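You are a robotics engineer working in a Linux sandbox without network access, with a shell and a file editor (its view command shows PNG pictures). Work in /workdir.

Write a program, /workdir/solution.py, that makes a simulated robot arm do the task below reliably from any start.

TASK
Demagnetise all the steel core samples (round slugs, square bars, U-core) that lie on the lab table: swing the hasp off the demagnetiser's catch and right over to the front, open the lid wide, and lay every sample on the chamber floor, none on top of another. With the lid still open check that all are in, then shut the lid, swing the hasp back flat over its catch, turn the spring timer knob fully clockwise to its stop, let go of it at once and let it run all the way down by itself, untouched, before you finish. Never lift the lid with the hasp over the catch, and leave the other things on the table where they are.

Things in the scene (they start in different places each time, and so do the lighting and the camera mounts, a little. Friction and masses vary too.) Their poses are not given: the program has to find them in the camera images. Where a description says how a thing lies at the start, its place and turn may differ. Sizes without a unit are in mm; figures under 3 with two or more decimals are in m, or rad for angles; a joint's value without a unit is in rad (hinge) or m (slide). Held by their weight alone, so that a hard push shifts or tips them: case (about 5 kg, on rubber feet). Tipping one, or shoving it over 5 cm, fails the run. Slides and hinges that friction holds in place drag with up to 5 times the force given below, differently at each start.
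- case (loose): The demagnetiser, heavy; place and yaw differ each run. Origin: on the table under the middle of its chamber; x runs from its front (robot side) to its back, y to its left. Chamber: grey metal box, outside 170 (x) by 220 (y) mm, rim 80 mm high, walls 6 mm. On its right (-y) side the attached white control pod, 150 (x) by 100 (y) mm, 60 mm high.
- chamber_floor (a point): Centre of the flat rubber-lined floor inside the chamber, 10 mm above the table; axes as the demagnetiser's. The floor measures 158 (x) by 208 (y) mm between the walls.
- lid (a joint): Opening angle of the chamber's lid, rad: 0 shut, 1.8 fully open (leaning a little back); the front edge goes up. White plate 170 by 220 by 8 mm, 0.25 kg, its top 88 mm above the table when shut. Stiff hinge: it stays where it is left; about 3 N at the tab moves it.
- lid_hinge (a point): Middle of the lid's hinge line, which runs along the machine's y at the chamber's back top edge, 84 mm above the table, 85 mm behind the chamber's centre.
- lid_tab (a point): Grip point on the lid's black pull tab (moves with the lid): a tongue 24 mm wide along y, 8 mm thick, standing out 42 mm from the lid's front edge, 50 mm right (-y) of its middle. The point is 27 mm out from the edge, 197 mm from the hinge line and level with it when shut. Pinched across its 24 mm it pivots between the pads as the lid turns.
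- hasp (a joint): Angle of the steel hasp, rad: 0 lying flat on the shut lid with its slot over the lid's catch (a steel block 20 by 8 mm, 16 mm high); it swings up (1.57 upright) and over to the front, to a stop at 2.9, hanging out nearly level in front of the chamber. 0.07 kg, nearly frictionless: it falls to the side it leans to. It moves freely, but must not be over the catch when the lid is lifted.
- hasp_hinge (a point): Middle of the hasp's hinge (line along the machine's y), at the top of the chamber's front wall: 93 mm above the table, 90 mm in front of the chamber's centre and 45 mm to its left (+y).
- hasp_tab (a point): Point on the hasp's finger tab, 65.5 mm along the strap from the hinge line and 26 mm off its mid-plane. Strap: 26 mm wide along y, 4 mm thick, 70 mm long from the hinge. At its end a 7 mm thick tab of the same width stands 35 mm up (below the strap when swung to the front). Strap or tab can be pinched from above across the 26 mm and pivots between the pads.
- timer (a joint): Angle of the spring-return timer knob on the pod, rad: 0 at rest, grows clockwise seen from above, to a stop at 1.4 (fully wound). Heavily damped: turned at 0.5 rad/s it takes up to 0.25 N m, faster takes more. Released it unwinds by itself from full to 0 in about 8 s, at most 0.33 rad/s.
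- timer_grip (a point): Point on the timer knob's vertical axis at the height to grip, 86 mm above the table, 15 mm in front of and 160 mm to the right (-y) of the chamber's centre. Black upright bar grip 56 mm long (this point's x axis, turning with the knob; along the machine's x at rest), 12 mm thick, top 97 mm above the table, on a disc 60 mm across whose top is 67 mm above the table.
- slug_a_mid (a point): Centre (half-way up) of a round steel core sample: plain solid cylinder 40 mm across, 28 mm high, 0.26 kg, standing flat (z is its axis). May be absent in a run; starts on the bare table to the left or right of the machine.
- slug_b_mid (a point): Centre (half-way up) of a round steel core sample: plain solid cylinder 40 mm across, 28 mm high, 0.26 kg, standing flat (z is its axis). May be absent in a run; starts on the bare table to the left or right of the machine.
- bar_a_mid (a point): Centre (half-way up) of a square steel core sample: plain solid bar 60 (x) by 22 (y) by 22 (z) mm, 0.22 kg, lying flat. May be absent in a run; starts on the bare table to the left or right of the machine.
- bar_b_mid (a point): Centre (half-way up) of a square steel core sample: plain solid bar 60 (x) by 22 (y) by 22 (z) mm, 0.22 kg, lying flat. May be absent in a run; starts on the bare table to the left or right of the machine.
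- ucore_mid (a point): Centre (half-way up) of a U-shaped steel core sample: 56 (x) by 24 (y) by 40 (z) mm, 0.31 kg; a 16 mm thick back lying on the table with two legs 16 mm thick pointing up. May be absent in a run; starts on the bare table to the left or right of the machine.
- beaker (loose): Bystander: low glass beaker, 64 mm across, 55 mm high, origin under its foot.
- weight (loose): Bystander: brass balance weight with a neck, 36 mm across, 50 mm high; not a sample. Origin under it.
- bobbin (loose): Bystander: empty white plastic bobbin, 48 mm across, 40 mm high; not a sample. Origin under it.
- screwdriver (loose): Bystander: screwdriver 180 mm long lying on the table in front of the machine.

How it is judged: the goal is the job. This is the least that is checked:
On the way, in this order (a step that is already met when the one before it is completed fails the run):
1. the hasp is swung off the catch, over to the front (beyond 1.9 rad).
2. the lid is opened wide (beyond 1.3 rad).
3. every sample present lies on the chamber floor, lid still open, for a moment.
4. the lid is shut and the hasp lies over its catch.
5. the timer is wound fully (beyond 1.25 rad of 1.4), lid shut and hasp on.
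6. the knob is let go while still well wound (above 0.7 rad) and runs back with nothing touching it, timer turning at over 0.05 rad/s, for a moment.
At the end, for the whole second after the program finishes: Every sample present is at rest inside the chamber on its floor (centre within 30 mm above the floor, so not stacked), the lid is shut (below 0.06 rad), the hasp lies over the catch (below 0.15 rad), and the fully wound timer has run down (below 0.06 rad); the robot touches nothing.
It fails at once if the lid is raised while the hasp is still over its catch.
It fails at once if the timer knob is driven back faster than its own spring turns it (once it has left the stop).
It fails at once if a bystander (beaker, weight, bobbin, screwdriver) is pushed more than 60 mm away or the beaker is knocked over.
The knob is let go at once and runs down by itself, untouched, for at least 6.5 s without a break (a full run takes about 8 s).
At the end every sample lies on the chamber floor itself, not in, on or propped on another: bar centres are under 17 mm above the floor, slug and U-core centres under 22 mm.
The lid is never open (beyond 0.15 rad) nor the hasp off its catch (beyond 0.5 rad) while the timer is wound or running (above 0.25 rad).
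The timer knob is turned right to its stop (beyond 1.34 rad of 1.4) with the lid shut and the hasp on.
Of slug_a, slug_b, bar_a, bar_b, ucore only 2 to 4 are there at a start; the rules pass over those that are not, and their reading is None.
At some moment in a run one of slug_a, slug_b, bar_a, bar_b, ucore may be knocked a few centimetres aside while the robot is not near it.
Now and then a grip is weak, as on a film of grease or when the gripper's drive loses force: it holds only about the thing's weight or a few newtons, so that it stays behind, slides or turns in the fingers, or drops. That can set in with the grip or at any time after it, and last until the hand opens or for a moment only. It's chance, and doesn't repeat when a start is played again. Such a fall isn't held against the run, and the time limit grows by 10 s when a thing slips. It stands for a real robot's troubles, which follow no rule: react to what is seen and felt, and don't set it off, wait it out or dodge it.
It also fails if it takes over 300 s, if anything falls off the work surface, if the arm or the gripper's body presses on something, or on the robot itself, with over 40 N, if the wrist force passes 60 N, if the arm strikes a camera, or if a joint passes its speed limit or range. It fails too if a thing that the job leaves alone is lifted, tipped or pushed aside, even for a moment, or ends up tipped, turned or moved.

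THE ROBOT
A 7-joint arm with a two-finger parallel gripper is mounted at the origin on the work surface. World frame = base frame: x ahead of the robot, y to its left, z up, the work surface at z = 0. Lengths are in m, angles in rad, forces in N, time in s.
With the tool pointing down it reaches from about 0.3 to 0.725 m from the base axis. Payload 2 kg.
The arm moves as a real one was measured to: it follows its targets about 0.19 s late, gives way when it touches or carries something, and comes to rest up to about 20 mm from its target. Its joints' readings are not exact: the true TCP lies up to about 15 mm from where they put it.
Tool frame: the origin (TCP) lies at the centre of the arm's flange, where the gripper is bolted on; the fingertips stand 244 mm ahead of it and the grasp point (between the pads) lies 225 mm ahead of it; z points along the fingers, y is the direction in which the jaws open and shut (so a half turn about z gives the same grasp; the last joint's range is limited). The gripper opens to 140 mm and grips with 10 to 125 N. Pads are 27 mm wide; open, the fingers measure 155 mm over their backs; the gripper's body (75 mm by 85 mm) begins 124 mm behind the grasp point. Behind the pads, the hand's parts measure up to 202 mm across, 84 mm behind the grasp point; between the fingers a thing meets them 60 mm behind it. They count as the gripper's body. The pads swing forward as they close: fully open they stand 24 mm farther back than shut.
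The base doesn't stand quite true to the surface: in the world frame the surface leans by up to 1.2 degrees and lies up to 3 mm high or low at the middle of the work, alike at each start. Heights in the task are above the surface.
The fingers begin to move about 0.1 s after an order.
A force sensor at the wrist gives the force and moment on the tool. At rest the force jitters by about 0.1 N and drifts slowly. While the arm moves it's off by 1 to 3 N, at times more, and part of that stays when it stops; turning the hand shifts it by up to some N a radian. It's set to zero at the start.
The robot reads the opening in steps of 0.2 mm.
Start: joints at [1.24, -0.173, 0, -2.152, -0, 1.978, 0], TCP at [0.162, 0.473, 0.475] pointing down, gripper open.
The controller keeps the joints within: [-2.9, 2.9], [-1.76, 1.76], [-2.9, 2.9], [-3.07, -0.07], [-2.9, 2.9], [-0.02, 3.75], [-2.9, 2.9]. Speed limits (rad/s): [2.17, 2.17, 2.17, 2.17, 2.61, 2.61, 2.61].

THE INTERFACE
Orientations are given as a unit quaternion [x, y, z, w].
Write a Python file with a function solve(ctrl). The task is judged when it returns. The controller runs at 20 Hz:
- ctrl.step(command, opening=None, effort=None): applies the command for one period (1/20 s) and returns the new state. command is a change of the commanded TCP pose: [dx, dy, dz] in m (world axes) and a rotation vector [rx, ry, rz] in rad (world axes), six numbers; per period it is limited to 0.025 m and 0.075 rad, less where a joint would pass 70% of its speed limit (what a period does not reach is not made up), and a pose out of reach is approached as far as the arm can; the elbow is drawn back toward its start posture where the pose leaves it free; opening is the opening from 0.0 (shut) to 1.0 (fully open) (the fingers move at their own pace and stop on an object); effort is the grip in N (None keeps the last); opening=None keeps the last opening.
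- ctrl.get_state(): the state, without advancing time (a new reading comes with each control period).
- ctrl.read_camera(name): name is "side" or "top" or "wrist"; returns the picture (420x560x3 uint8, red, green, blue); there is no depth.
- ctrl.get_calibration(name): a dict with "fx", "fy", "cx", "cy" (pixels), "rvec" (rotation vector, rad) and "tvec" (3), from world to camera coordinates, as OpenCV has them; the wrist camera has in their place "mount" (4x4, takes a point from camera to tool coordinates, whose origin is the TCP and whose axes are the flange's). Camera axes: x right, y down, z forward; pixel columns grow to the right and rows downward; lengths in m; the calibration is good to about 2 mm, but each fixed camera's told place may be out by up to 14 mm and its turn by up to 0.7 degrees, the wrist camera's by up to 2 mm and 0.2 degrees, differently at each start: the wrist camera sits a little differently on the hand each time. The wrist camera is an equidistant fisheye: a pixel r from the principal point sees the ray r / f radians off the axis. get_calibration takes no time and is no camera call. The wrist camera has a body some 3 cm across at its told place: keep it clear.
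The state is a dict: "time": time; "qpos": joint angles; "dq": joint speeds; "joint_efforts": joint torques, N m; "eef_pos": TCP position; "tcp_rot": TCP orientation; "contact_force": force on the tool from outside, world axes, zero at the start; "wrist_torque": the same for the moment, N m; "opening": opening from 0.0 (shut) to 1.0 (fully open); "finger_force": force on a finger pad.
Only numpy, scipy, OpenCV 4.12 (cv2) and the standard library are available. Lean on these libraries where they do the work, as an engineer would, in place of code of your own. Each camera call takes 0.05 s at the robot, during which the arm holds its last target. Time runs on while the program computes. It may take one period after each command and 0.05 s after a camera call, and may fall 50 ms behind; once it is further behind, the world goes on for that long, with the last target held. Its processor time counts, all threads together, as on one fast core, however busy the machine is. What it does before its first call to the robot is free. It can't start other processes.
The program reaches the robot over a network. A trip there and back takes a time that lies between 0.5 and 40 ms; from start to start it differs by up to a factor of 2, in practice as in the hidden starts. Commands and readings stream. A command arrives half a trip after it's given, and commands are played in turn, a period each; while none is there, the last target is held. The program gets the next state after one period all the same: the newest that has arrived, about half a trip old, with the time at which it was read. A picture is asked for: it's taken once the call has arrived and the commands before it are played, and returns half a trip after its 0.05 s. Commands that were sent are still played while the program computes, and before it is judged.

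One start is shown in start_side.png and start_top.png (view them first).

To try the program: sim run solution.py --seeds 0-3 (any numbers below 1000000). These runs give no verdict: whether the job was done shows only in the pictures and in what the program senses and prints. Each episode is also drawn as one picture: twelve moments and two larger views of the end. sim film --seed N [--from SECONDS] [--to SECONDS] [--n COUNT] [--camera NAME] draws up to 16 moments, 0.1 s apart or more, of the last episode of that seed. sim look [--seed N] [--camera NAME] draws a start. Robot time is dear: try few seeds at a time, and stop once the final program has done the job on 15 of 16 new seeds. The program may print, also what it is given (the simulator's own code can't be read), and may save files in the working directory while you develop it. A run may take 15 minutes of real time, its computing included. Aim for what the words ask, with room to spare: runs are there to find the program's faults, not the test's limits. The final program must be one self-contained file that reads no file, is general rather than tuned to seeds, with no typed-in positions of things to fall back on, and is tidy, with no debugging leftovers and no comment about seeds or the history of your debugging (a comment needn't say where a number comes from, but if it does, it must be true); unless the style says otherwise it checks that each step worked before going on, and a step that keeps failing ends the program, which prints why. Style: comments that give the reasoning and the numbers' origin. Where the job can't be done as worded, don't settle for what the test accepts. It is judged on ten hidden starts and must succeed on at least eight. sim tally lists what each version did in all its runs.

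View /workdir/start_side.png

View /workdir/start_top.png

```bash
cd /workdir; ls -la; sim --help; sim run --help; sim look --help; sim film --help; nproc; python3 -V; python3 -c "import numpy,scipy,cv2;print(numpy.__version__,scipy.__version__,cv2.__version__)"; pip list 2>/dev/null
```

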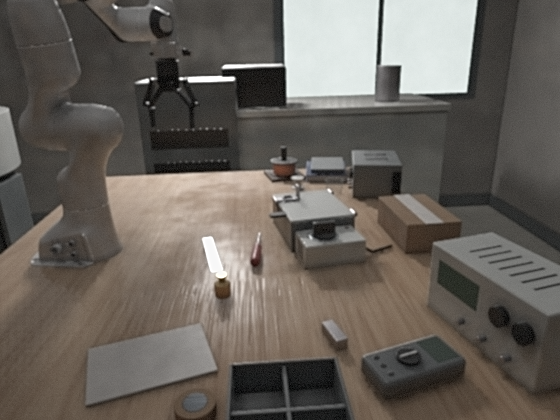

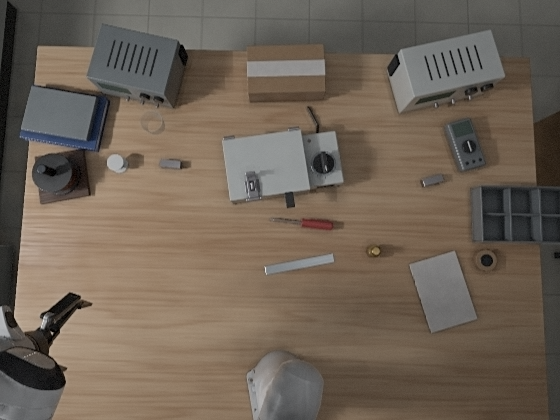

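```text
total 632
drwxr-xr-x  3 agent agent   4096 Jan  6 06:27 .
drwxr-xr-x 23 root  root    4096 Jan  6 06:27 ..
drwxr-xr-x  2 agent agent   4096 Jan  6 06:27 pics
-rw-r--r--  1 agent agent 328482 Jan  1  1970 start_side.png
-rw-r--r--  1 agent agent 301653 Jan  1  1970 start_top.png
usage: sim [-h] {run,look,film,tally} ...

positional arguments:
  {run,look,film,tally}

options:
  -h, --help            show this help message and exit
usage: sim run [-h] [--seeds SEEDS] [--film] program

positional arguments:
  program

options:
  -h, --help     show this help message and exit
  --seeds SEEDS
  --film
usage: sim look [-h] [--seed SEED] [--camera CAMERA]

options:
  -h, --help       show this help message and exit
  --seed SEED
  --camera CAMERA
usage: sim film [-h] [--seed SEED] [--from START] [--to STOP] [--n N]
                [--camera CAMERA]

options:
  -h, --help       show this help message and exit
  --seed SEED
  --from START
  --to STOP
  --n N
  --camera CAMERA
4
Python 3.13.15
2.3.5 1.16.1 4.12.0
```

```bash
cd /workdir; ls pics; for s in 0 1 2 3; do sim look --seed $s --camera top; done; sim look --seed 0 --camera wrist; sim look --seed 0; ls pics; sim tally
```

```text
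picture: /workdir/pics/look_1.png
picture: /workdir/pics/look_2.png
picture: /workdir/pics/look_3.png
picture: /workdir/pics/look_4.png
picture: /workdir/pics/look_5.png
picture: /workdir/pics/look_6.png
look_1.png
look_2.png
look_3.png
look_4.png
look_5.png
look_6.png
no runs yet
```

```bash
cd /workdir; python3 -c "
import cv2,numpy as np
I=[cv2.imread(f'pics/look_{i}.png') for i in range(1,7)]
print([i.shape for i in I])
cv2.imwrite('m.png',np.vstack([np.hstack(I[:2]),np.hstack(I[2:4])]))"
```

View /workdir/m.png

View /workdir/pics/look_5.png

View /workdir/pics/look_6.png

```text
[(420, 560, 3), (420, 560, 3), (420, 560, 3), (420, 560, 3), (420, 560, 3), (420, 560, 3)]
```

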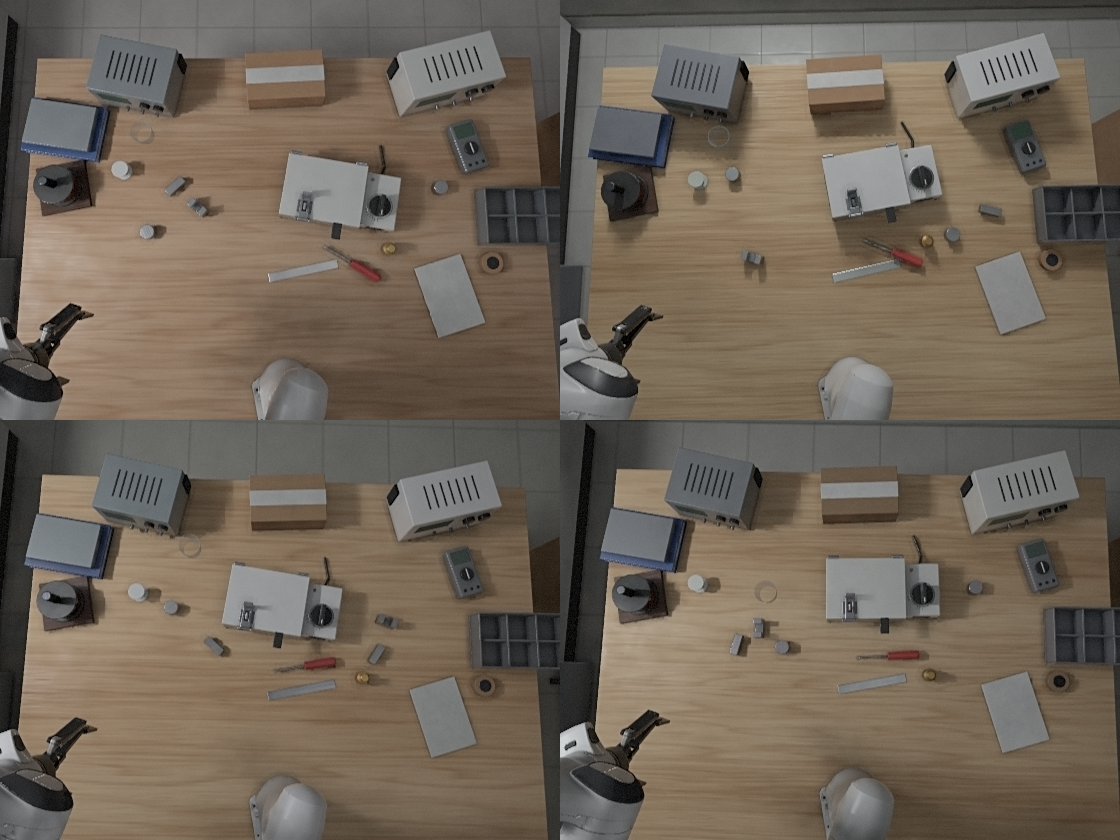

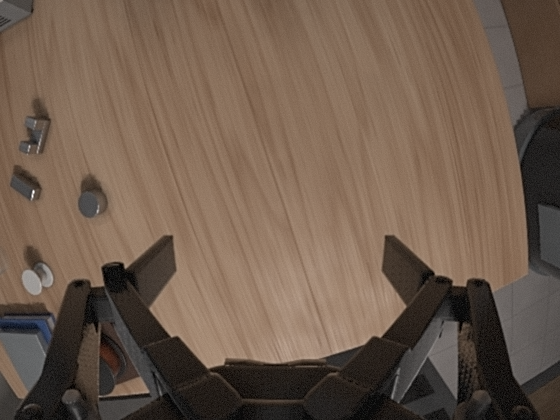

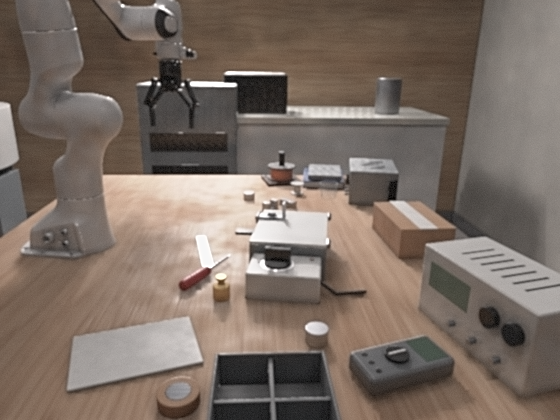

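```bash
cd /workdir; mkdir -p d; cat > ex1.py <<'E'
import numpy as np, cv2, pickle, time
from scipy.spatial.transform import Rotation as Rot
np.set_printoptions(precision=4,suppress=True,linewidth=150)
def solve(c):
    s=c.get_state(); print(s)
    cal={n:c.get_calibration(n) for n in('top','side','wrist')}; print(cal)
    D=dict(cal=cal,shots=[],log=[])
    def shot(n):
        im=c.read_camera(n); D['shots'].append((n,im,c.get_state()))
    shot('top');shot('side');shot('wrist')
    P=np.array(s['eef_pos']);R=Rot.from_quat(s['tcp_rot'])
    def go(p,yaw,op=None,v=0.25,w=20):
        nonlocal P,R
        Rt=Rot.from_euler('z',yaw)*Rot.from_euler('x',np.pi)
        d=np.array(p)-P; r=(Rt*R.inv()).as_rotvec()
        n=int(max(np.linalg.norm(d)/v*20*1.5,np.linalg.norm(r)/0.8*20*1.5,2))
        u=np.linspace(0,1,n+1);u=np.diff(3*u*u-2*u**3)
        for k in list(u)+[0]*w:
            s=c.step(np.r_[d*k,r*k],opening=op); P=P+d*k; D['log'].append((P.copy(),s))
        R=Rt
        print(p,yaw,'err',s['eef_pos']-P,(Rot.from_quat(s['tcp_rot'])*R.inv()).as_rotvec(),'q',s['qpos'],'F',s['contact_force'],s['opening'],s['time'])
        shot('wrist')
    go([.45,.3,.5],0)
    go([.5,.3,.40],0)
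    go([.5,0.1,.45],0)
    go([.5,0,.5],0);shot('top');shot('side')
    go([.5,0,.42],0,0.5)
    go([.5,-.15,.42],0,0.3)
    go([.5,-.35,.42],0,0.0);shot('side')
    go([.5,-.35,.36],0,0.5);shot('side')
    go([.5,-.0,.45],1.57,0.5)
    go([.5,-.0,.45],-1.57,0.5)
    pickle.dump(D,open('d/ex1_%d.pk'%int(time.time()),'wb'))
E
sim run ex1.py --seeds 0; ls d
```

```text
seed 0: ran (28.87 s)
  peaks (forces smoothed over 0.04 s; joint_speed as a share of its limit): {'wrist_N': 2.07, 'joint_speed': 0.31}
  printed:
    {'time': 0.0, 'qpos': array([ 1.24  , -0.1706,  0.    , -2.1526, -0.    ,  1.9784,  0.    ]), 'dq': array([-0.0037, -0.0012, -0.0033,  0.0002,  0.0017,  0.0055,  0.0003]), 'joint_efforts': array([ -0.1211, -26.393 ,  -0.3011,  24.1659,   0.6422,   2.619 ,  -0.0273]), 'eef_pos': array([0.1625, 0.4731, 0.4733]), 'tcp_rot': array([ 0.8139,  0.581 , -0.0015,  0.0011]), 'contact_force': array([0., 0., 0.]), 'wrist_torque': array([-0.0015, -0.001 , -0.0023]), 'finger_force': 0.0, 'opening': 0.9999428571428571}
    {'top': {'fx': 426.38803069092904, 'fy': 426.38803069092904, 'cx': 278.5486195544131, 'cy': 200.92307249526266, 'rvec': array([ 2.1389, -2.1675,  0.1342]), 'tvec': array([0.0266, 0.513 , 1.175 ])}, 'side': {'fx': 439.7889743429782, 'fy': 439.7889743429782, 'cx': 278.3166640632578, 'cy': 205.7232409022594, 'rvec': array([ 1.8742, -0.0495,  0.0381]), 'tvec': array([-0.5005,  0.1051,  1.1584])}, 'wrist': {'fx': 325.19226210127806, 'fy': 325.19226210127806, 'cx': 282.1417069894327, 'cy': 210.14160696644345, 'mount': array([[ 0.0005,  0.9751,  0.2218, -0.0754],
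           [-1.    ,  0.0005,  0.0002, -0.0029],
           [ 0.0001, -0.2218,  0.9751,  0.0198],
           [ 0.    ,  0.    ,  0.    ,  1.    ]])}}
    [0.45, 0.3, 0.5] 0 err [-0.003  -0.0028 -0.0046] [ 0.0109 -0.0149  0.0231] q [ 0.7621 -0.0788 -0.1701 -1.9972 -0.0133  1.938   0.574 ] F [ 1.9185 -1.9206 -0.046 ] 0.9999428571428571 3.4917
    [0.5, 0.3, 0.4] 0 err [-0.0019  0.0005 -0.0065] [-0.0207 -0.0003 -0.0123] q [ 0.6592  0.1395 -0.1192 -1.9898 -0.0016  2.1179  0.5542] F [ 1.7599 -2.379  -0.257 ] 0.9999428571428571 5.2083
    [0.5, 0.1, 0.45] 0 err [ 0.0063  0.0034 -0.0042] [ 0.009  -0.0075 -0.02  ] q [ 0.3759 -0.1063 -0.1703 -2.1549 -0.0123  2.0594  0.2322] F [ 2.156  -2.0375 -0.3686] 0.9999428571428571 7.475
    [0.5, 0, 0.5] 0 err [ 0.0007  0.0018 -0.0046] [ 0.01   -0.0155 -0.018 ] q [ 0.1885 -0.1894 -0.174  -2.1164 -0.0247  1.9455  0.0441] F [ 1.7581 -2.5152  0.0182] 0.9999428571428571 9.1917
    [0.5, 0, 0.42] 0 err [ 0.0017  0.0015 -0.0052] [-0.0082  0.0162 -0.0155] q [ 0.1223 -0.1151 -0.1156 -2.2426 -0.0247  2.1118  0.036 ] F [ 2.148  -2.0494  0.0232] 0.49997142857142857 10.8417
    [0.5, -0.15, 0.42] 0 err [-0.0056  0.003  -0.0024] [-0.0061  0.0054 -0.0137] q [-0.1114 -0.0799 -0.1737 -2.1976 -0.0247  2.1152 -0.258 ] F [ 2.0104 -1.7019  0.0381] 0.29965714285714284 12.8
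    [0.5, -0.35, 0.42] 0 err [-0.0026  0.0036 -0.0045] [-0.0127 -0.0104 -0.0121] q [-0.4393  0.1861 -0.1793 -1.8765  0.0326  2.0752 -0.6187] F [ 1.7698 -2.2054 -0.1297] 0.0 15.0667
    [0.5, -0.35, 0.36] 0 err [ 0.0016  0.0006 -0.0068] [ 0.0064  0.0152 -0.0115] q [-0.5023  0.2714 -0.1133 -1.9154  0.0326  2.1688 -0.6187] F [ 1.7742 -1.7448  0.0557] 0.49997142857142857 16.55
    [0.5, -0.0, 0.45] 1.57 err [ 0.0055  0.0003 -0.0066] [ 0.0014 -0.0027 -0.0172] q [-0.1325 -0.1358  0.1282 -2.1933  0.0212  2.0612 -1.5682] F [-0.7251  0.1205  0.0457] 0.49997142857142857 20.5833
    [0.5, -0.0, 0.45] -1.57 err [ 0.0054 -0.0016 -0.0062] [ 0.0076 -0.0036  0.0194] q [-0.0885 -0.1361  0.0816 -2.1933  0.0212  2.0611  1.5329] F [-0.0241 -5.127  -0.1851] 0.49997142857142857 27.4917
seed 0 drawn, picture: /workdir/pics/film_1_0.png
1 run
ex1_1799216963.pk
```

```bash
cd /workdir; python3 -c "
import pickle,glob,cv2,numpy as np
D=pickle.load(open(glob.glob('d/ex1*')[0],'rb'))
W=[s[1][...,::-1] for s in D['shots'] if s[0]=='wrist'][1:]
cv2.imwrite('m.png',np.vstack([np.hstack(W[i:i+3]) for i in (0,3,6)]))
cv2.imwrite('m2.png',cv2.resize(W[4],None,fx=2.5,fy=2.5,interpolation=cv2.INTER_CUBIC))
"
```

View /workdir/m.png

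View /workdir/m2.png

View /workdir/pics/film_1_0.png

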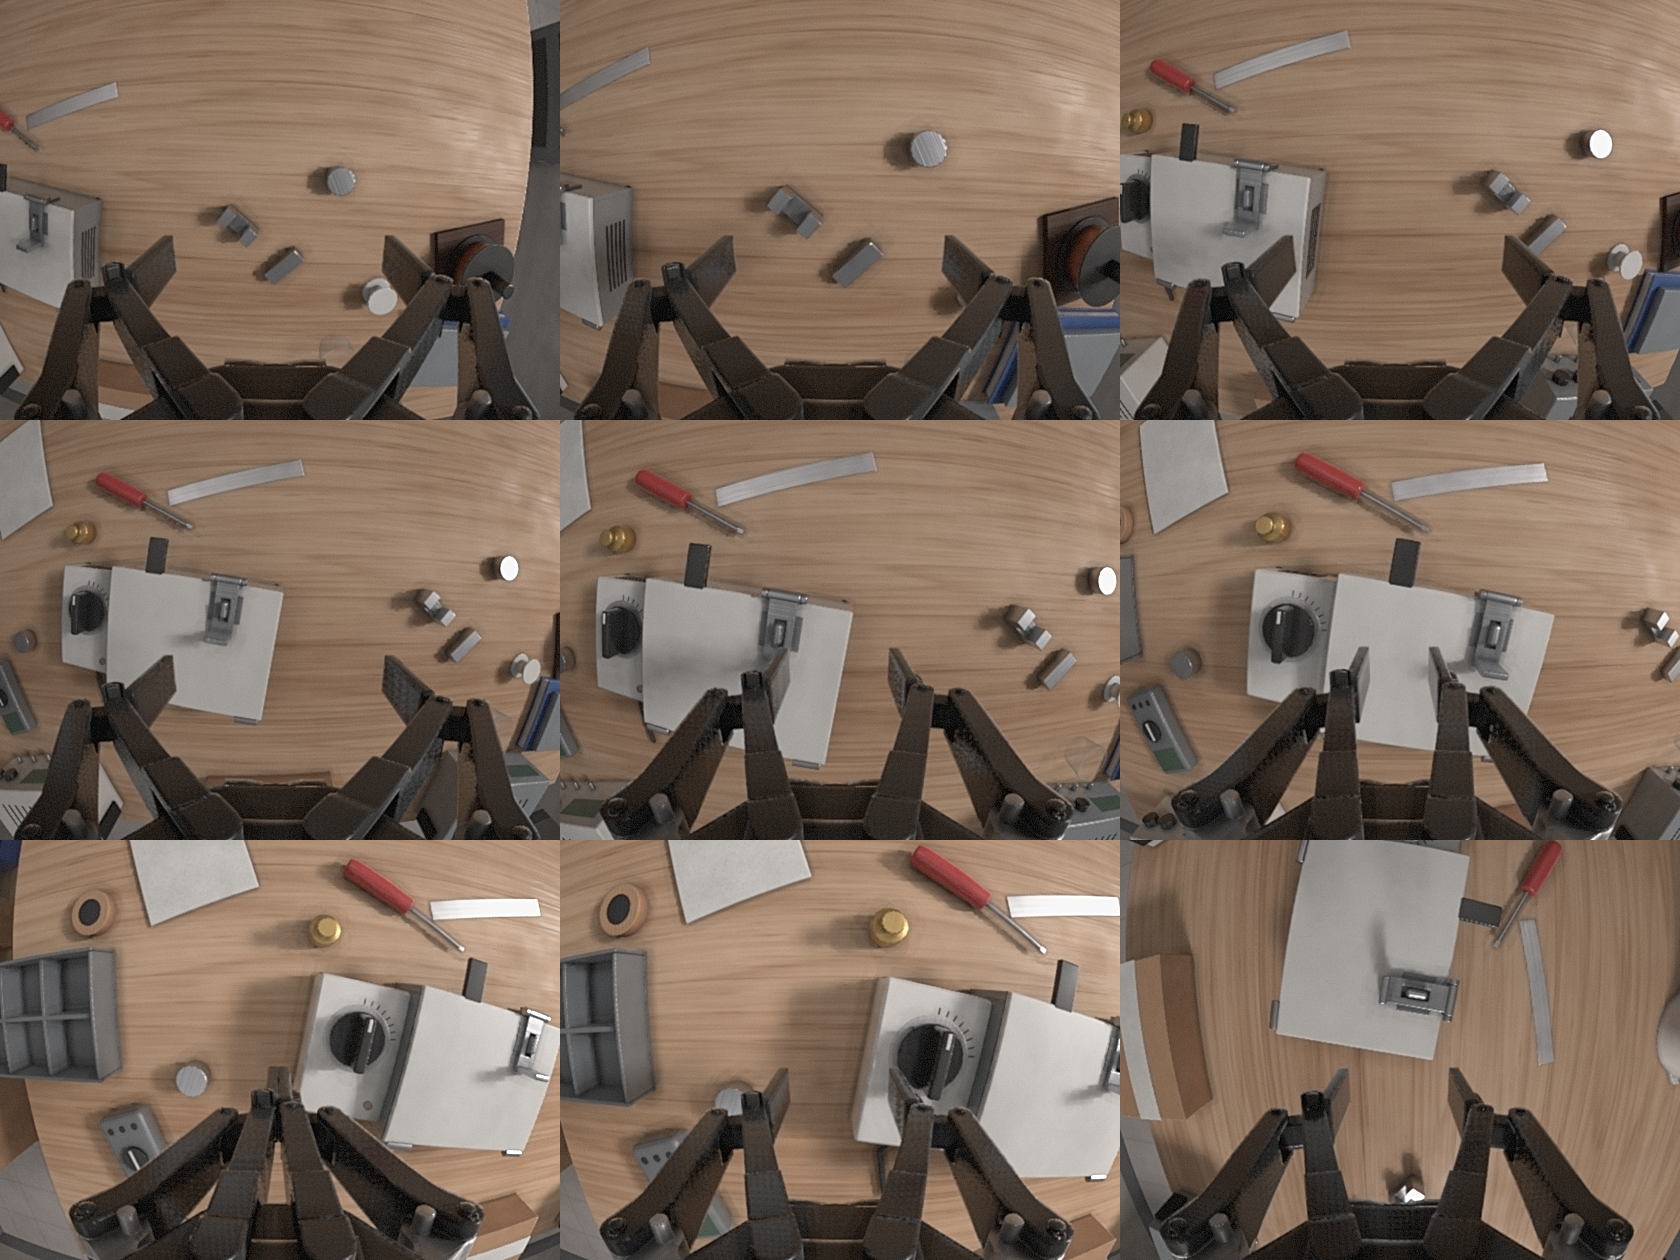

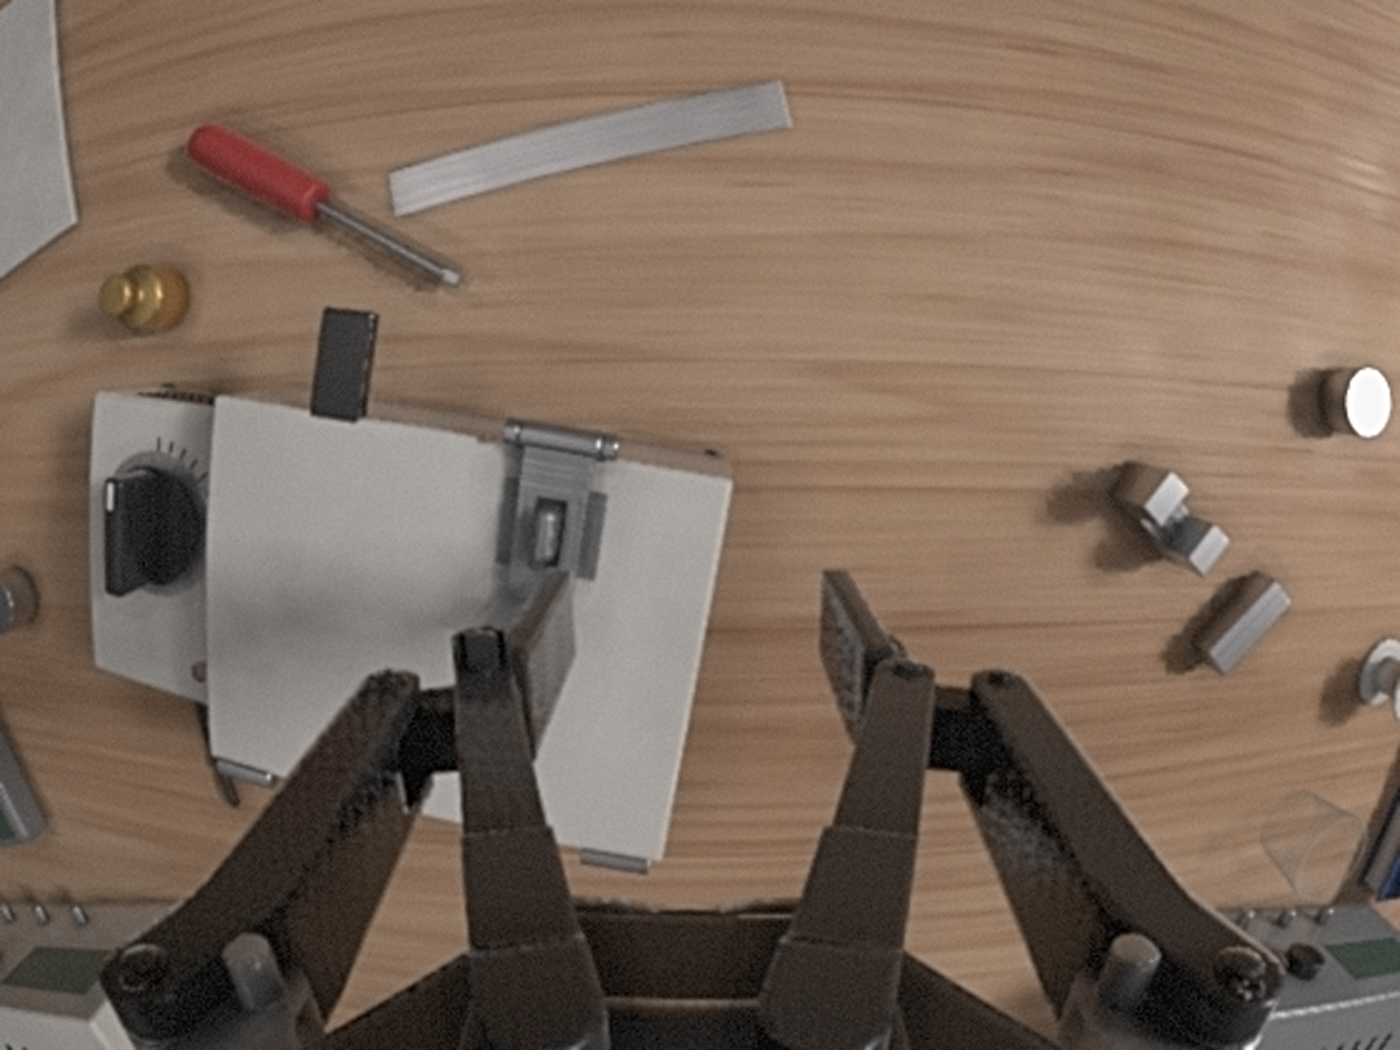

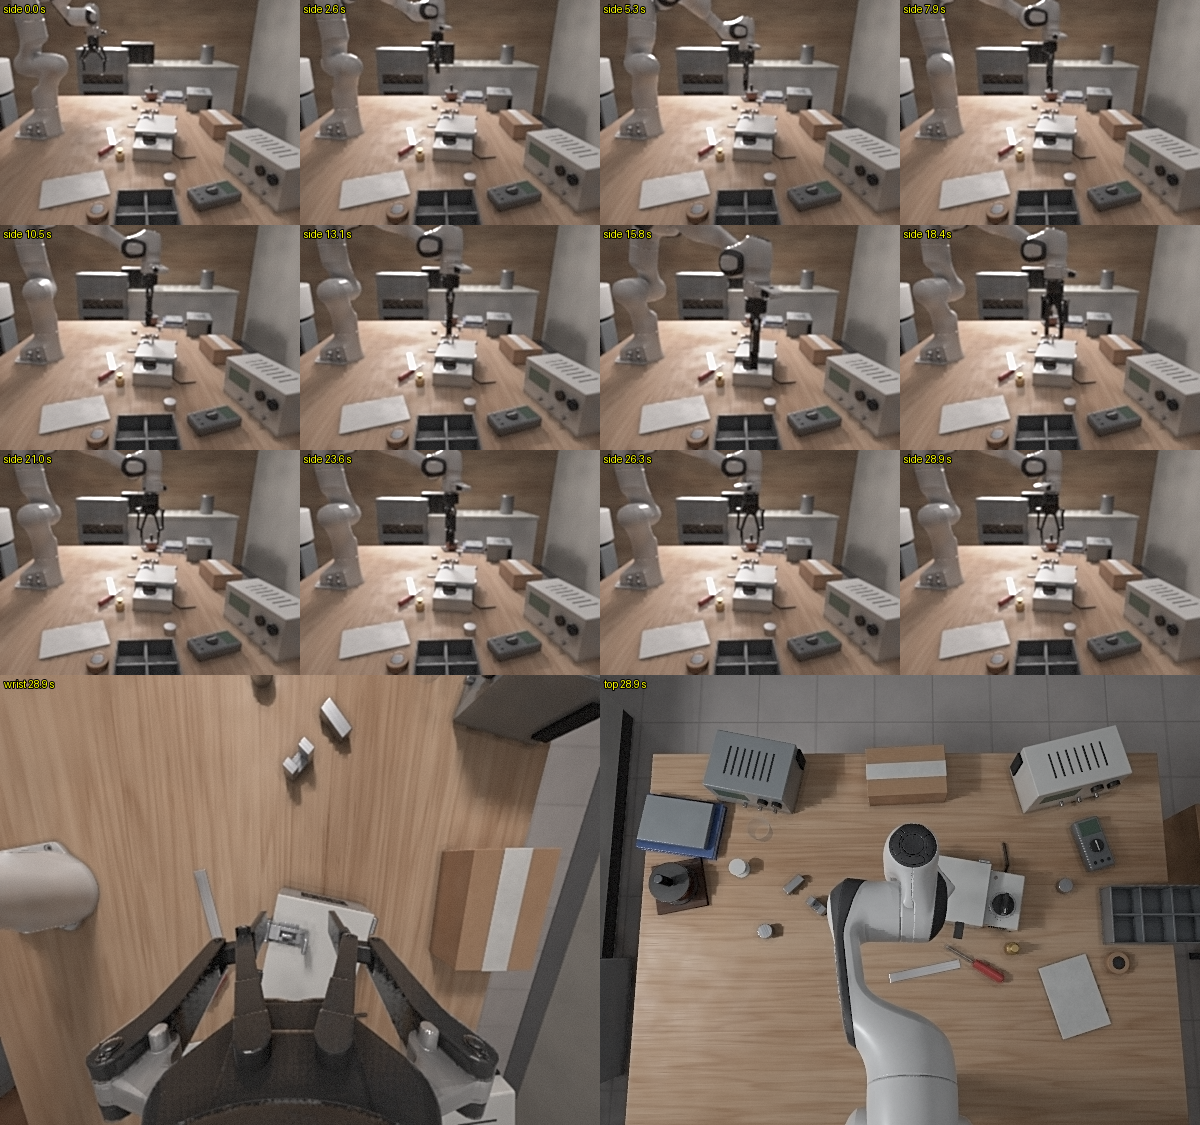

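```bash
cd /workdir; for s in $(seq 4 23); do sim look --seed $s --camera top >/dev/null; done; python3 -c "
import cv2,numpy as np
I=[cv2.imread(f'pics/look_{i}.png')[40:310] for i in range(7,27)]
cv2.imwrite('m.png',np.vstack([np.hstack(I[i:i+3]) for i in range(0,18,3)]))
import pickle,glob
from scipy.spatial.transform import Rotation as Rot
np.set_printoptions(precision=4,suppress=True,linewidth=200)
D=pickle.load(open(glob.glob('d/ex1*')[0],'rb'))
for P,s in D['log'][60:170:2]: print('%.2f'%s['time'],P,(s['eef_pos']-P)*1000,s['qpos'],s['contact_force'].round(1))
"
```

View /workdir/m.png

```text
3.24 [0.45 0.3  0.5 ] [-3.0569 -2.6326 -4.6827] [ 0.7763 -0.0788 -0.1838 -1.9972 -0.0133  1.9381  0.574 ] [ 2.1 -2.  -0.2]
3.34 [0.45 0.3  0.5 ] [-3.0274 -2.7106 -4.6325] [ 0.7705 -0.0788 -0.1782 -1.9972 -0.0133  1.9381  0.574 ] [ 2.1 -2.1 -0.2]
3.44 [0.45 0.3  0.5 ] [-3.0262 -2.7471 -4.6021] [ 0.7648 -0.0788 -0.1727 -1.9972 -0.0133  1.938   0.574 ] [ 2.1 -2.  -0.2]
3.61 [0.4508 0.3    0.4983] [-3.8894 -2.7677 -2.8508] [ 0.756  -0.0788 -0.1641 -1.9972 -0.0133  1.9379  0.574 ] [ 1.8 -1.9 -0.3]
3.71 [0.4568 0.3    0.4865] [-9.7598 -2.793   8.9085] [ 0.7524 -0.0786 -0.1606 -1.9972 -0.0133  1.9379  0.574 ] [ 1.7 -2.1 -0.1]
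3.81 [0.4665 0.3    0.467 ] [-18.6587  -3.0631  26.5444] [ 0.7481 -0.0751 -0.1579 -1.9972 -0.0133  1.9379  0.574 ] [ 1.5 -2.1  0.6]
3.91 [0.4779 0.3    0.4442] [-26.4018  -3.6401  42.2923] [ 0.7417 -0.061  -0.1567 -1.9972 -0.0133  1.943   0.574 ] [ 1.3 -2.   0.8]
4.01 [0.4887 0.3    0.4226] [-28.6676  -3.2297  50.0439] [ 0.7323 -0.0305 -0.1567 -1.9973 -0.0133  1.9712  0.574 ] [ 1.4 -1.6  1.3]
4.11 [0.4968 0.3    0.4064] [-25.3373  -2.1848  45.4072] [ 0.7209  0.0142 -0.1567 -1.9977 -0.012   2.0142  0.5734] [ 2.4 -2.4  1. ]
4.21 [0.5 0.3 0.4] [-17.1419  -1.3231  27.7532] [ 0.7093  0.0645 -0.1567 -1.9978 -0.0074  2.0591  0.5665] [ 3.2 -2.1 -0.3]
4.31 [0.5 0.3 0.4] [-8.4138 -1.3212  6.4019] [ 0.6991  0.1078 -0.1559 -1.9978 -0.0031  2.0949  0.5585] [ 2.8 -2.1 -2.2]
4.41 [0.5 0.3 0.4] [-3.9402 -1.6051 -6.5167] [ 0.6911  0.1332 -0.1529 -1.9978 -0.0016  2.1134  0.5546] [ 2.2 -1.8 -1.9]
4.51 [0.5 0.3 0.4] [-2.9804 -1.5076 -9.8362] [ 0.6858  0.1396 -0.1483 -1.9978 -0.0016  2.1179  0.5542] [ 2.3 -2.4 -0.9]
4.61 [0.5 0.3 0.4] [-2.6551 -0.6329 -8.4926] [ 0.6821  0.1395 -0.1435 -1.9948 -0.0016  2.1179  0.5542] [ 1.9 -2.   0. ]
4.71 [0.5 0.3 0.4] [-2.2591  0.2734 -7.0435] [ 0.6785  0.1395 -0.1389 -1.9915 -0.0016  2.1179  0.5542] [ 1.9 -2.2  0.2]
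4.81 [0.5 0.3 0.4] [-2.0715  0.6508 -6.4316] [ 0.6747  0.1395 -0.1346 -1.99   -0.0016  2.1179  0.5542] [ 1.7 -2.3 -0.2]
4.91 [0.5 0.3 0.4] [-2.0148  0.6391 -6.3937] [ 0.6707  0.1395 -0.1305 -1.9898 -0.0016  2.1179  0.5542] [ 2.  -2.3 -0.4]
5.01 [0.5 0.3 0.4] [-1.9486  0.5484 -6.4258] [ 0.6667  0.1395 -0.1266 -1.9898 -0.0016  2.1179  0.5542] [ 1.8 -2.3 -0.4]
5.11 [0.5 0.3 0.4] [-1.904   0.4825 -6.461 ] [ 0.6629  0.1395 -0.1229 -1.9898 -0.0016  2.1179  0.5542] [ 1.7 -2.4 -0.1]
5.21 [0.5 0.3 0.4] [-1.8974  0.4705 -6.5085] [ 0.6592  0.1395 -0.1192 -1.9898 -0.0016  2.1179  0.5542] [ 1.8 -2.4 -0.3]
5.38 [0.5    0.2961 0.401 ] [-1.8873  4.4125 -7.5238] [ 0.654   0.1395 -0.1138 -1.9898 -0.0016  2.1179  0.5542] [ 1.8 -2.1 -0.2]
5.47 [0.5    0.2852 0.4037] [ -1.6834  14.9478 -10.2707] [ 0.6515  0.1395 -0.112  -1.9898 -0.0016  2.1179  0.5542] [ 1.5 -1.9 -0.2]
5.58 [0.5    0.2687 0.4078] [ -0.2222  28.8568 -13.9649] [ 0.6461  0.1388 -0.1116 -1.9898 -0.0016  2.1179  0.5501] [ 1.4 -1.3 -0.5]
5.67 [0.5    0.2481 0.413 ] [  3.2424  42.4655 -16.8509] [ 0.6328  0.134  -0.1116 -1.9909 -0.0016  2.1179  0.5369] [ 2.4 -1.  -0.1]
5.78 [0.5    0.2248 0.4188] [  7.0353  52.5694 -18.9417] [ 0.6106  0.1199 -0.1123 -2.0005 -0.0016  2.1179  0.514 ] [ 2.  -1.2 -0.3]
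5.88 [0.5   0.2   0.425] [ 10.2191  57.698  -20.1139] [ 0.5856  0.0955 -0.1198 -2.0201 -0.0016  2.1177  0.4826] [ 2.5 -1.6 -0. ]
5.97 [0.5    0.1752 0.4312] [ 12.3608  58.1685 -20.0326] [ 0.5593  0.0637 -0.1332 -2.0445 -0.0016  2.113   0.4447] [ 2.4 -1.8  0.3]
6.08 [0.5    0.1519 0.437 ] [ 13.3012  55.0949 -18.7523] [ 0.532   0.0286 -0.1494 -2.0695 -0.0016  2.104   0.4033] [ 2.1 -1.3 -0. ]
6.17 [0.5    0.1313 0.4422] [ 13.2055  49.3434 -16.5767] [ 0.5047 -0.0062 -0.166  -2.0925 -0.0016  2.0933  0.3614] [ 1.7 -2.5  0.9]
6.28 [0.5    0.1148 0.4463] [ 12.4098  41.1604 -13.8703] [ 0.4785 -0.0379 -0.1815 -2.1119 -0.0039  2.0824  0.3221] [ 1.5 -2.4  0.2]
6.38 [0.5    0.1039 0.449 ] [ 11.2287  30.6637 -10.7957] [ 0.4545 -0.0643 -0.1942 -2.1271 -0.0078  2.0728  0.288 ] [ 2.5 -2.8 -0.2]
6.47 [0.5  0.1  0.45] [ 9.9348 17.8188 -7.3063] [ 0.4339 -0.0844 -0.2029 -2.1382 -0.0109  2.0652  0.2607] [ 1.6 -2.8  0.4]
6.58 [0.5  0.1  0.45] [ 8.712   6.9373 -4.4036] [ 0.4177 -0.0979 -0.2059 -2.1457 -0.0122  2.0606  0.2424] [ 1.7 -3.3  0.1]
6.67 [0.5  0.1  0.45] [ 7.738   2.407  -3.2247] [ 0.4098 -0.1047 -0.2059 -2.1504 -0.0123  2.0594  0.2344] [ 1.9 -2.5  0.4]
6.78 [0.5  0.1  0.45] [ 7.1926  1.9589 -3.4489] [ 0.4089 -0.1063 -0.2057 -2.1526 -0.0123  2.0594  0.2329] [ 1.9 -2.1 -0.2]
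6.88 [0.5  0.1  0.45] [ 6.7445  2.7629 -4.0311] [ 0.4082 -0.1063 -0.2033 -2.1539 -0.0123  2.0594  0.2329] [ 1.8 -1.9 -0.1]
6.97 [0.5  0.1  0.45] [ 6.4236  3.513  -4.3028] [ 0.4047 -0.1063 -0.1983 -2.1546 -0.0123  2.0594  0.2329] [ 1.8 -1.7 -0. ]
7.08 [0.5  0.1  0.45] [ 6.3115  3.7816 -4.3476] [ 0.3994 -0.1063 -0.1926 -2.1548 -0.0123  2.0594  0.2329] [ 1.9 -1.9 -0.2]
7.17 [0.5  0.1  0.45] [ 6.3053  3.7178 -4.2941] [ 0.3934 -0.1063 -0.1868 -2.1548 -0.0123  2.0594  0.2329] [ 1.7 -1.7 -0.1]
7.28 [0.5  0.1  0.45] [ 6.3232  3.5567 -4.2368] [ 0.3874 -0.1063 -0.1812 -2.1548 -0.0123  2.0594  0.2328] [ 2.  -1.9 -0.3]
7.38 [0.5  0.1  0.45] [ 6.3313  3.4401 -4.1981] [ 0.3815 -0.1063 -0.1757 -2.1548 -0.0123  2.0594  0.2325] [ 2.3 -2.  -0.2]
7.47 [0.5  0.1  0.45] [ 6.3193  3.3819 -4.1682] [ 0.3759 -0.1063 -0.1703 -2.1549 -0.0123  2.0594  0.2322] [ 2.2 -2.  -0.4]
7.64 [0.5    0.0936 0.4532] [ 6.2848  9.7378 -7.3298] [ 0.3677 -0.1063 -0.1622 -2.155  -0.0123  2.0594  0.2318] [ 2.2 -1.8 -0.2]
7.74 [0.5    0.0774 0.4613] [  6.4218  25.1169 -15.368 ] [ 0.3637 -0.1064 -0.1599 -2.155  -0.0123  2.0592  0.2297] [ 2.1 -0.8 -0.3]
7.84 [0.5    0.0558 0.4721] [  6.6208  41.3595 -25.0502] [ 0.3533 -0.1095 -0.1597 -2.155  -0.0123  2.0545  0.218 ] [ 2.4 -0.5 -0.4]
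7.94 [0.5    0.033  0.4835] [  6.3322  50.8752 -32.0214] [ 0.3302 -0.1204 -0.1612 -2.1549 -0.0141  2.0414  0.1929] [ 1.6 -0.3 -0.6]
8.04 [0.5    0.0135 0.4932] [  5.713   49.4156 -33.0528] [ 0.3023 -0.138  -0.1721 -2.1509 -0.0186  2.0196  0.1564] [ 2.  -0.9 -1.1]
8.14 [0.5    0.0017 0.4992] [  4.919   36.6965 -27.0876] [ 0.2735 -0.1571 -0.1891 -2.1403 -0.0227  1.9929  0.1144] [ 1.4 -2.6 -0. ]
8.24 [0.5 0.  0.5] [  3.6076  16.306  -16.2267] [ 0.2471 -0.1733 -0.2041 -2.1275 -0.0246  1.9685  0.0764] [ 2.1 -3.5  0.8]
8.34 [0.5 0.  0.5] [ 2.1047  2.4582 -8.1425] [ 0.2274 -0.1844 -0.2106 -2.1187 -0.0247  1.9532  0.0523] [ 1.7 -4.4  1.6]
8.44 [0.5 0.  0.5] [ 1.1863 -1.6523 -5.1692] [ 0.2197 -0.1891 -0.2107 -2.1164 -0.0247  1.9479  0.0446] [ 1.4 -2.9  0.6]
8.54 [0.5 0.  0.5] [ 1.0101 -0.8207 -5.1249] [ 0.2197 -0.1894 -0.209  -2.1164 -0.0247  1.9466  0.0442] [ 2.  -2.1  0.3]
8.64 [0.5 0.  0.5] [ 0.9354  0.9799 -5.0981] [ 0.2192 -0.1894 -0.2051 -2.1164 -0.0247  1.9462  0.0442] [ 1.9 -2.4 -0.4]
8.74 [0.5 0.  0.5] [ 0.8661  2.1736 -5.0098] [ 0.2159 -0.1894 -0.1996 -2.1164 -0.0247  1.9459  0.0442] [ 1.9 -2.1  0.1]
8.84 [0.5 0.  0.5] [ 0.8169  2.4529 -4.9031] [ 0.2103 -0.1894 -0.1938 -2.1164 -0.0247  1.9458  0.0442] [ 2.  -2.1 -0.1]
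```

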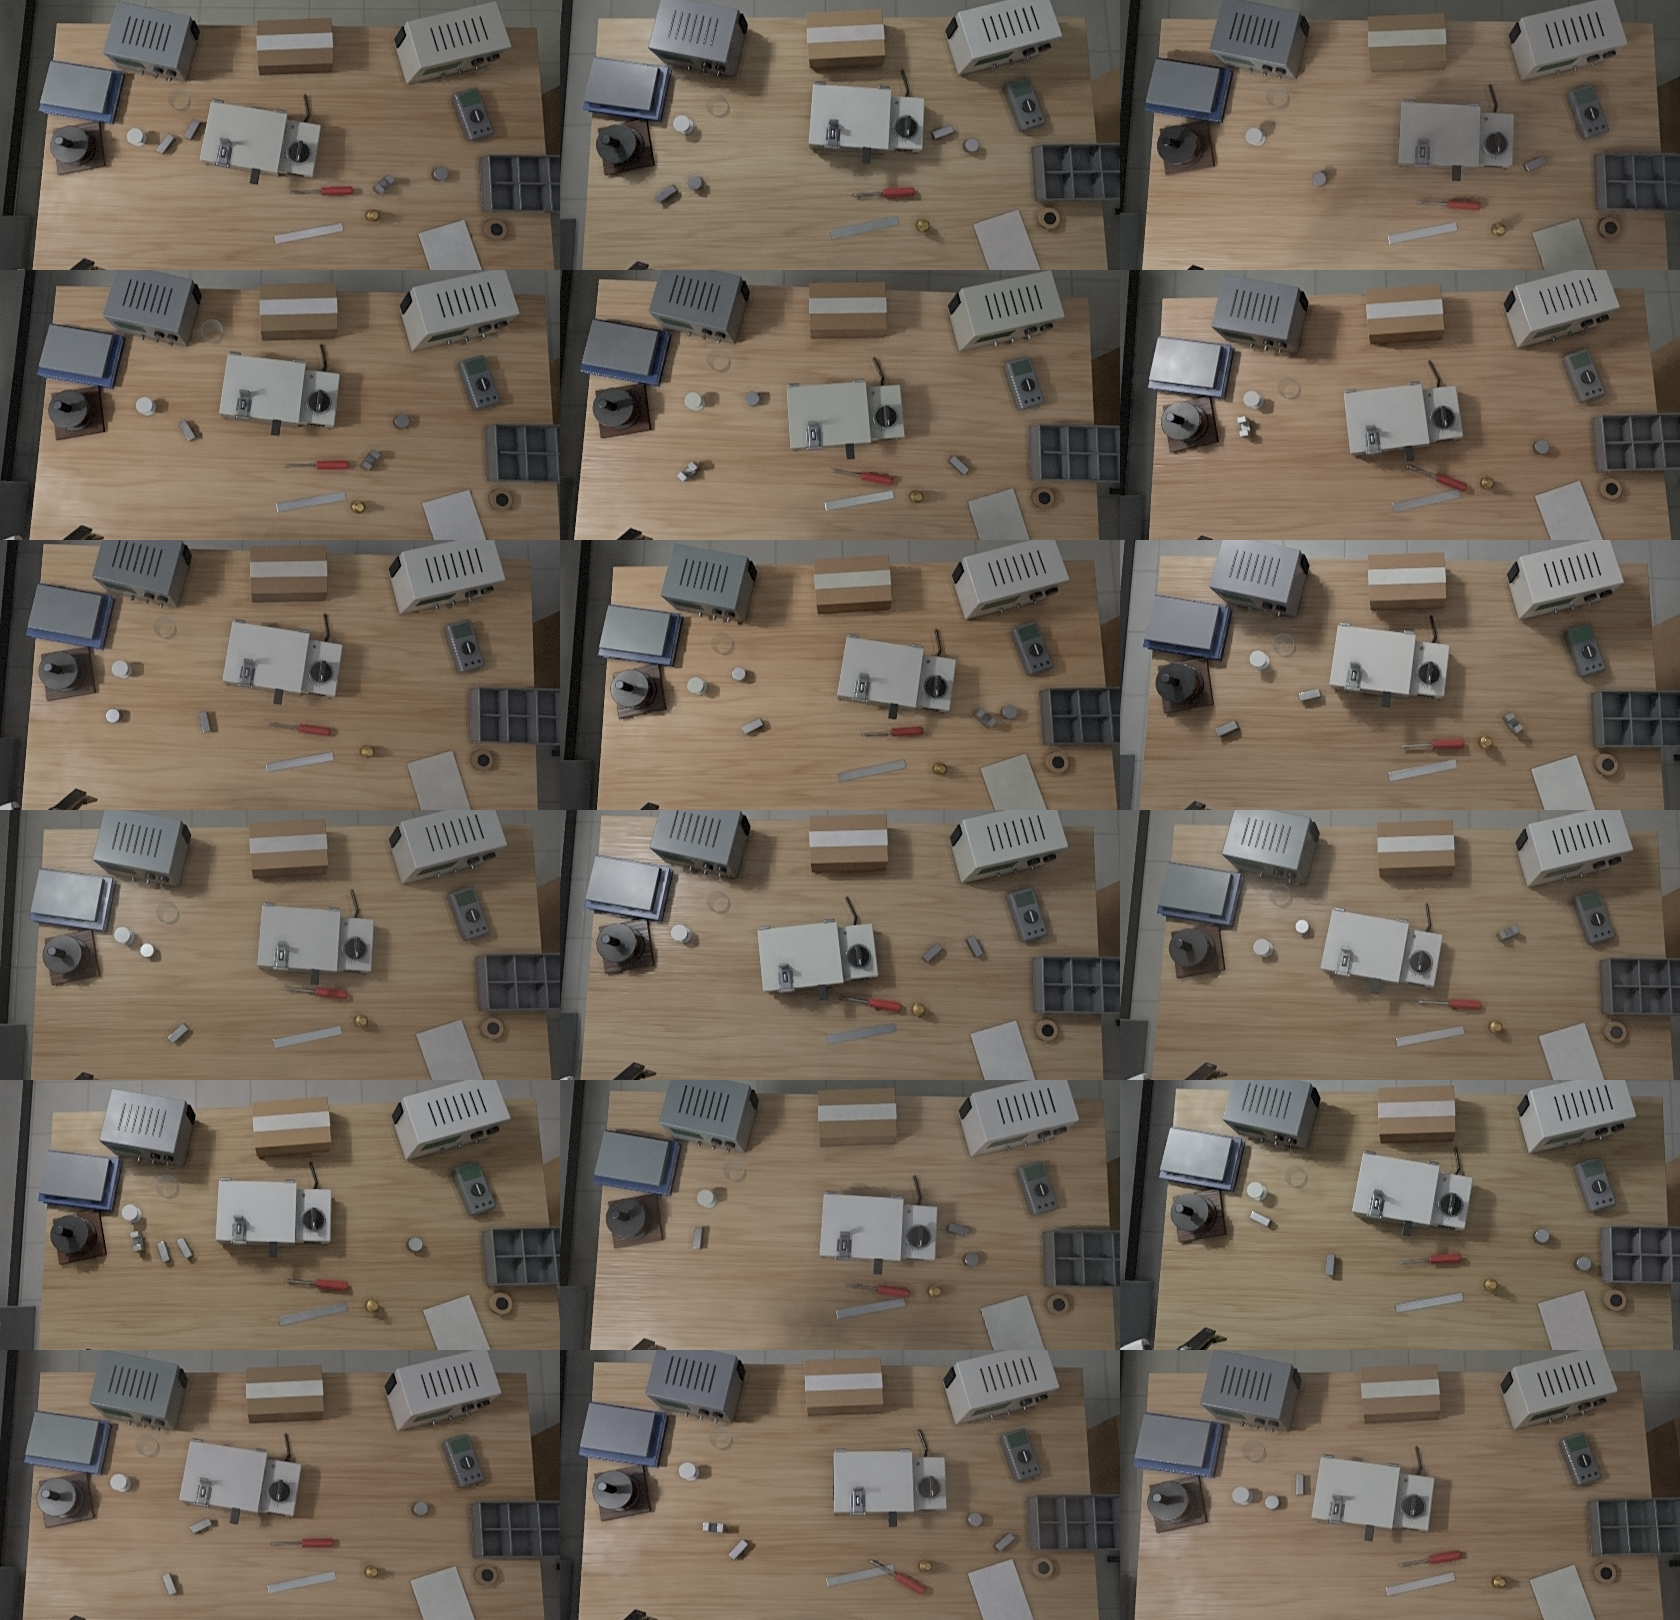

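```bash
cd /workdir; cat > t1.py <<'E'
import pickle,glob,cv2,numpy as np
D=pickle.load(open(glob.glob('d/ex1*')[0],'rb'))
W=[s[1] for s in D['shots'] if s[0]=='wrist'][1:]
S=[s[1] for s in D['shots'] if s[0]=='side']
out=[]
for im in (W[1],W[4],W[7]):
    f=im.astype(np.float32)+8
    C=cv2.GaussianBlur(np.log(f[...,0]/f[...,2]),(0,0),.7)
    out.append(cv2.resize(np.clip(128+C*250,0,255).astype(np.uint8),None,fx=1,fy=1))
a=cv2.cvtColor(np.hstack(out),cv2.COLOR_GRAY2BGR)
z=[cv2.resize(x[...,::-1],(560,560),interpolation=cv2.INTER_CUBIC) for x in (W[1][160:300,190:330],W[5][150:290,320:460],S[0][20:160,100:240])]
cv2.imwrite('m.png',np.vstack([a,np.hstack(z)]))
E
python3 t1.py
```

View /workdir/m.png

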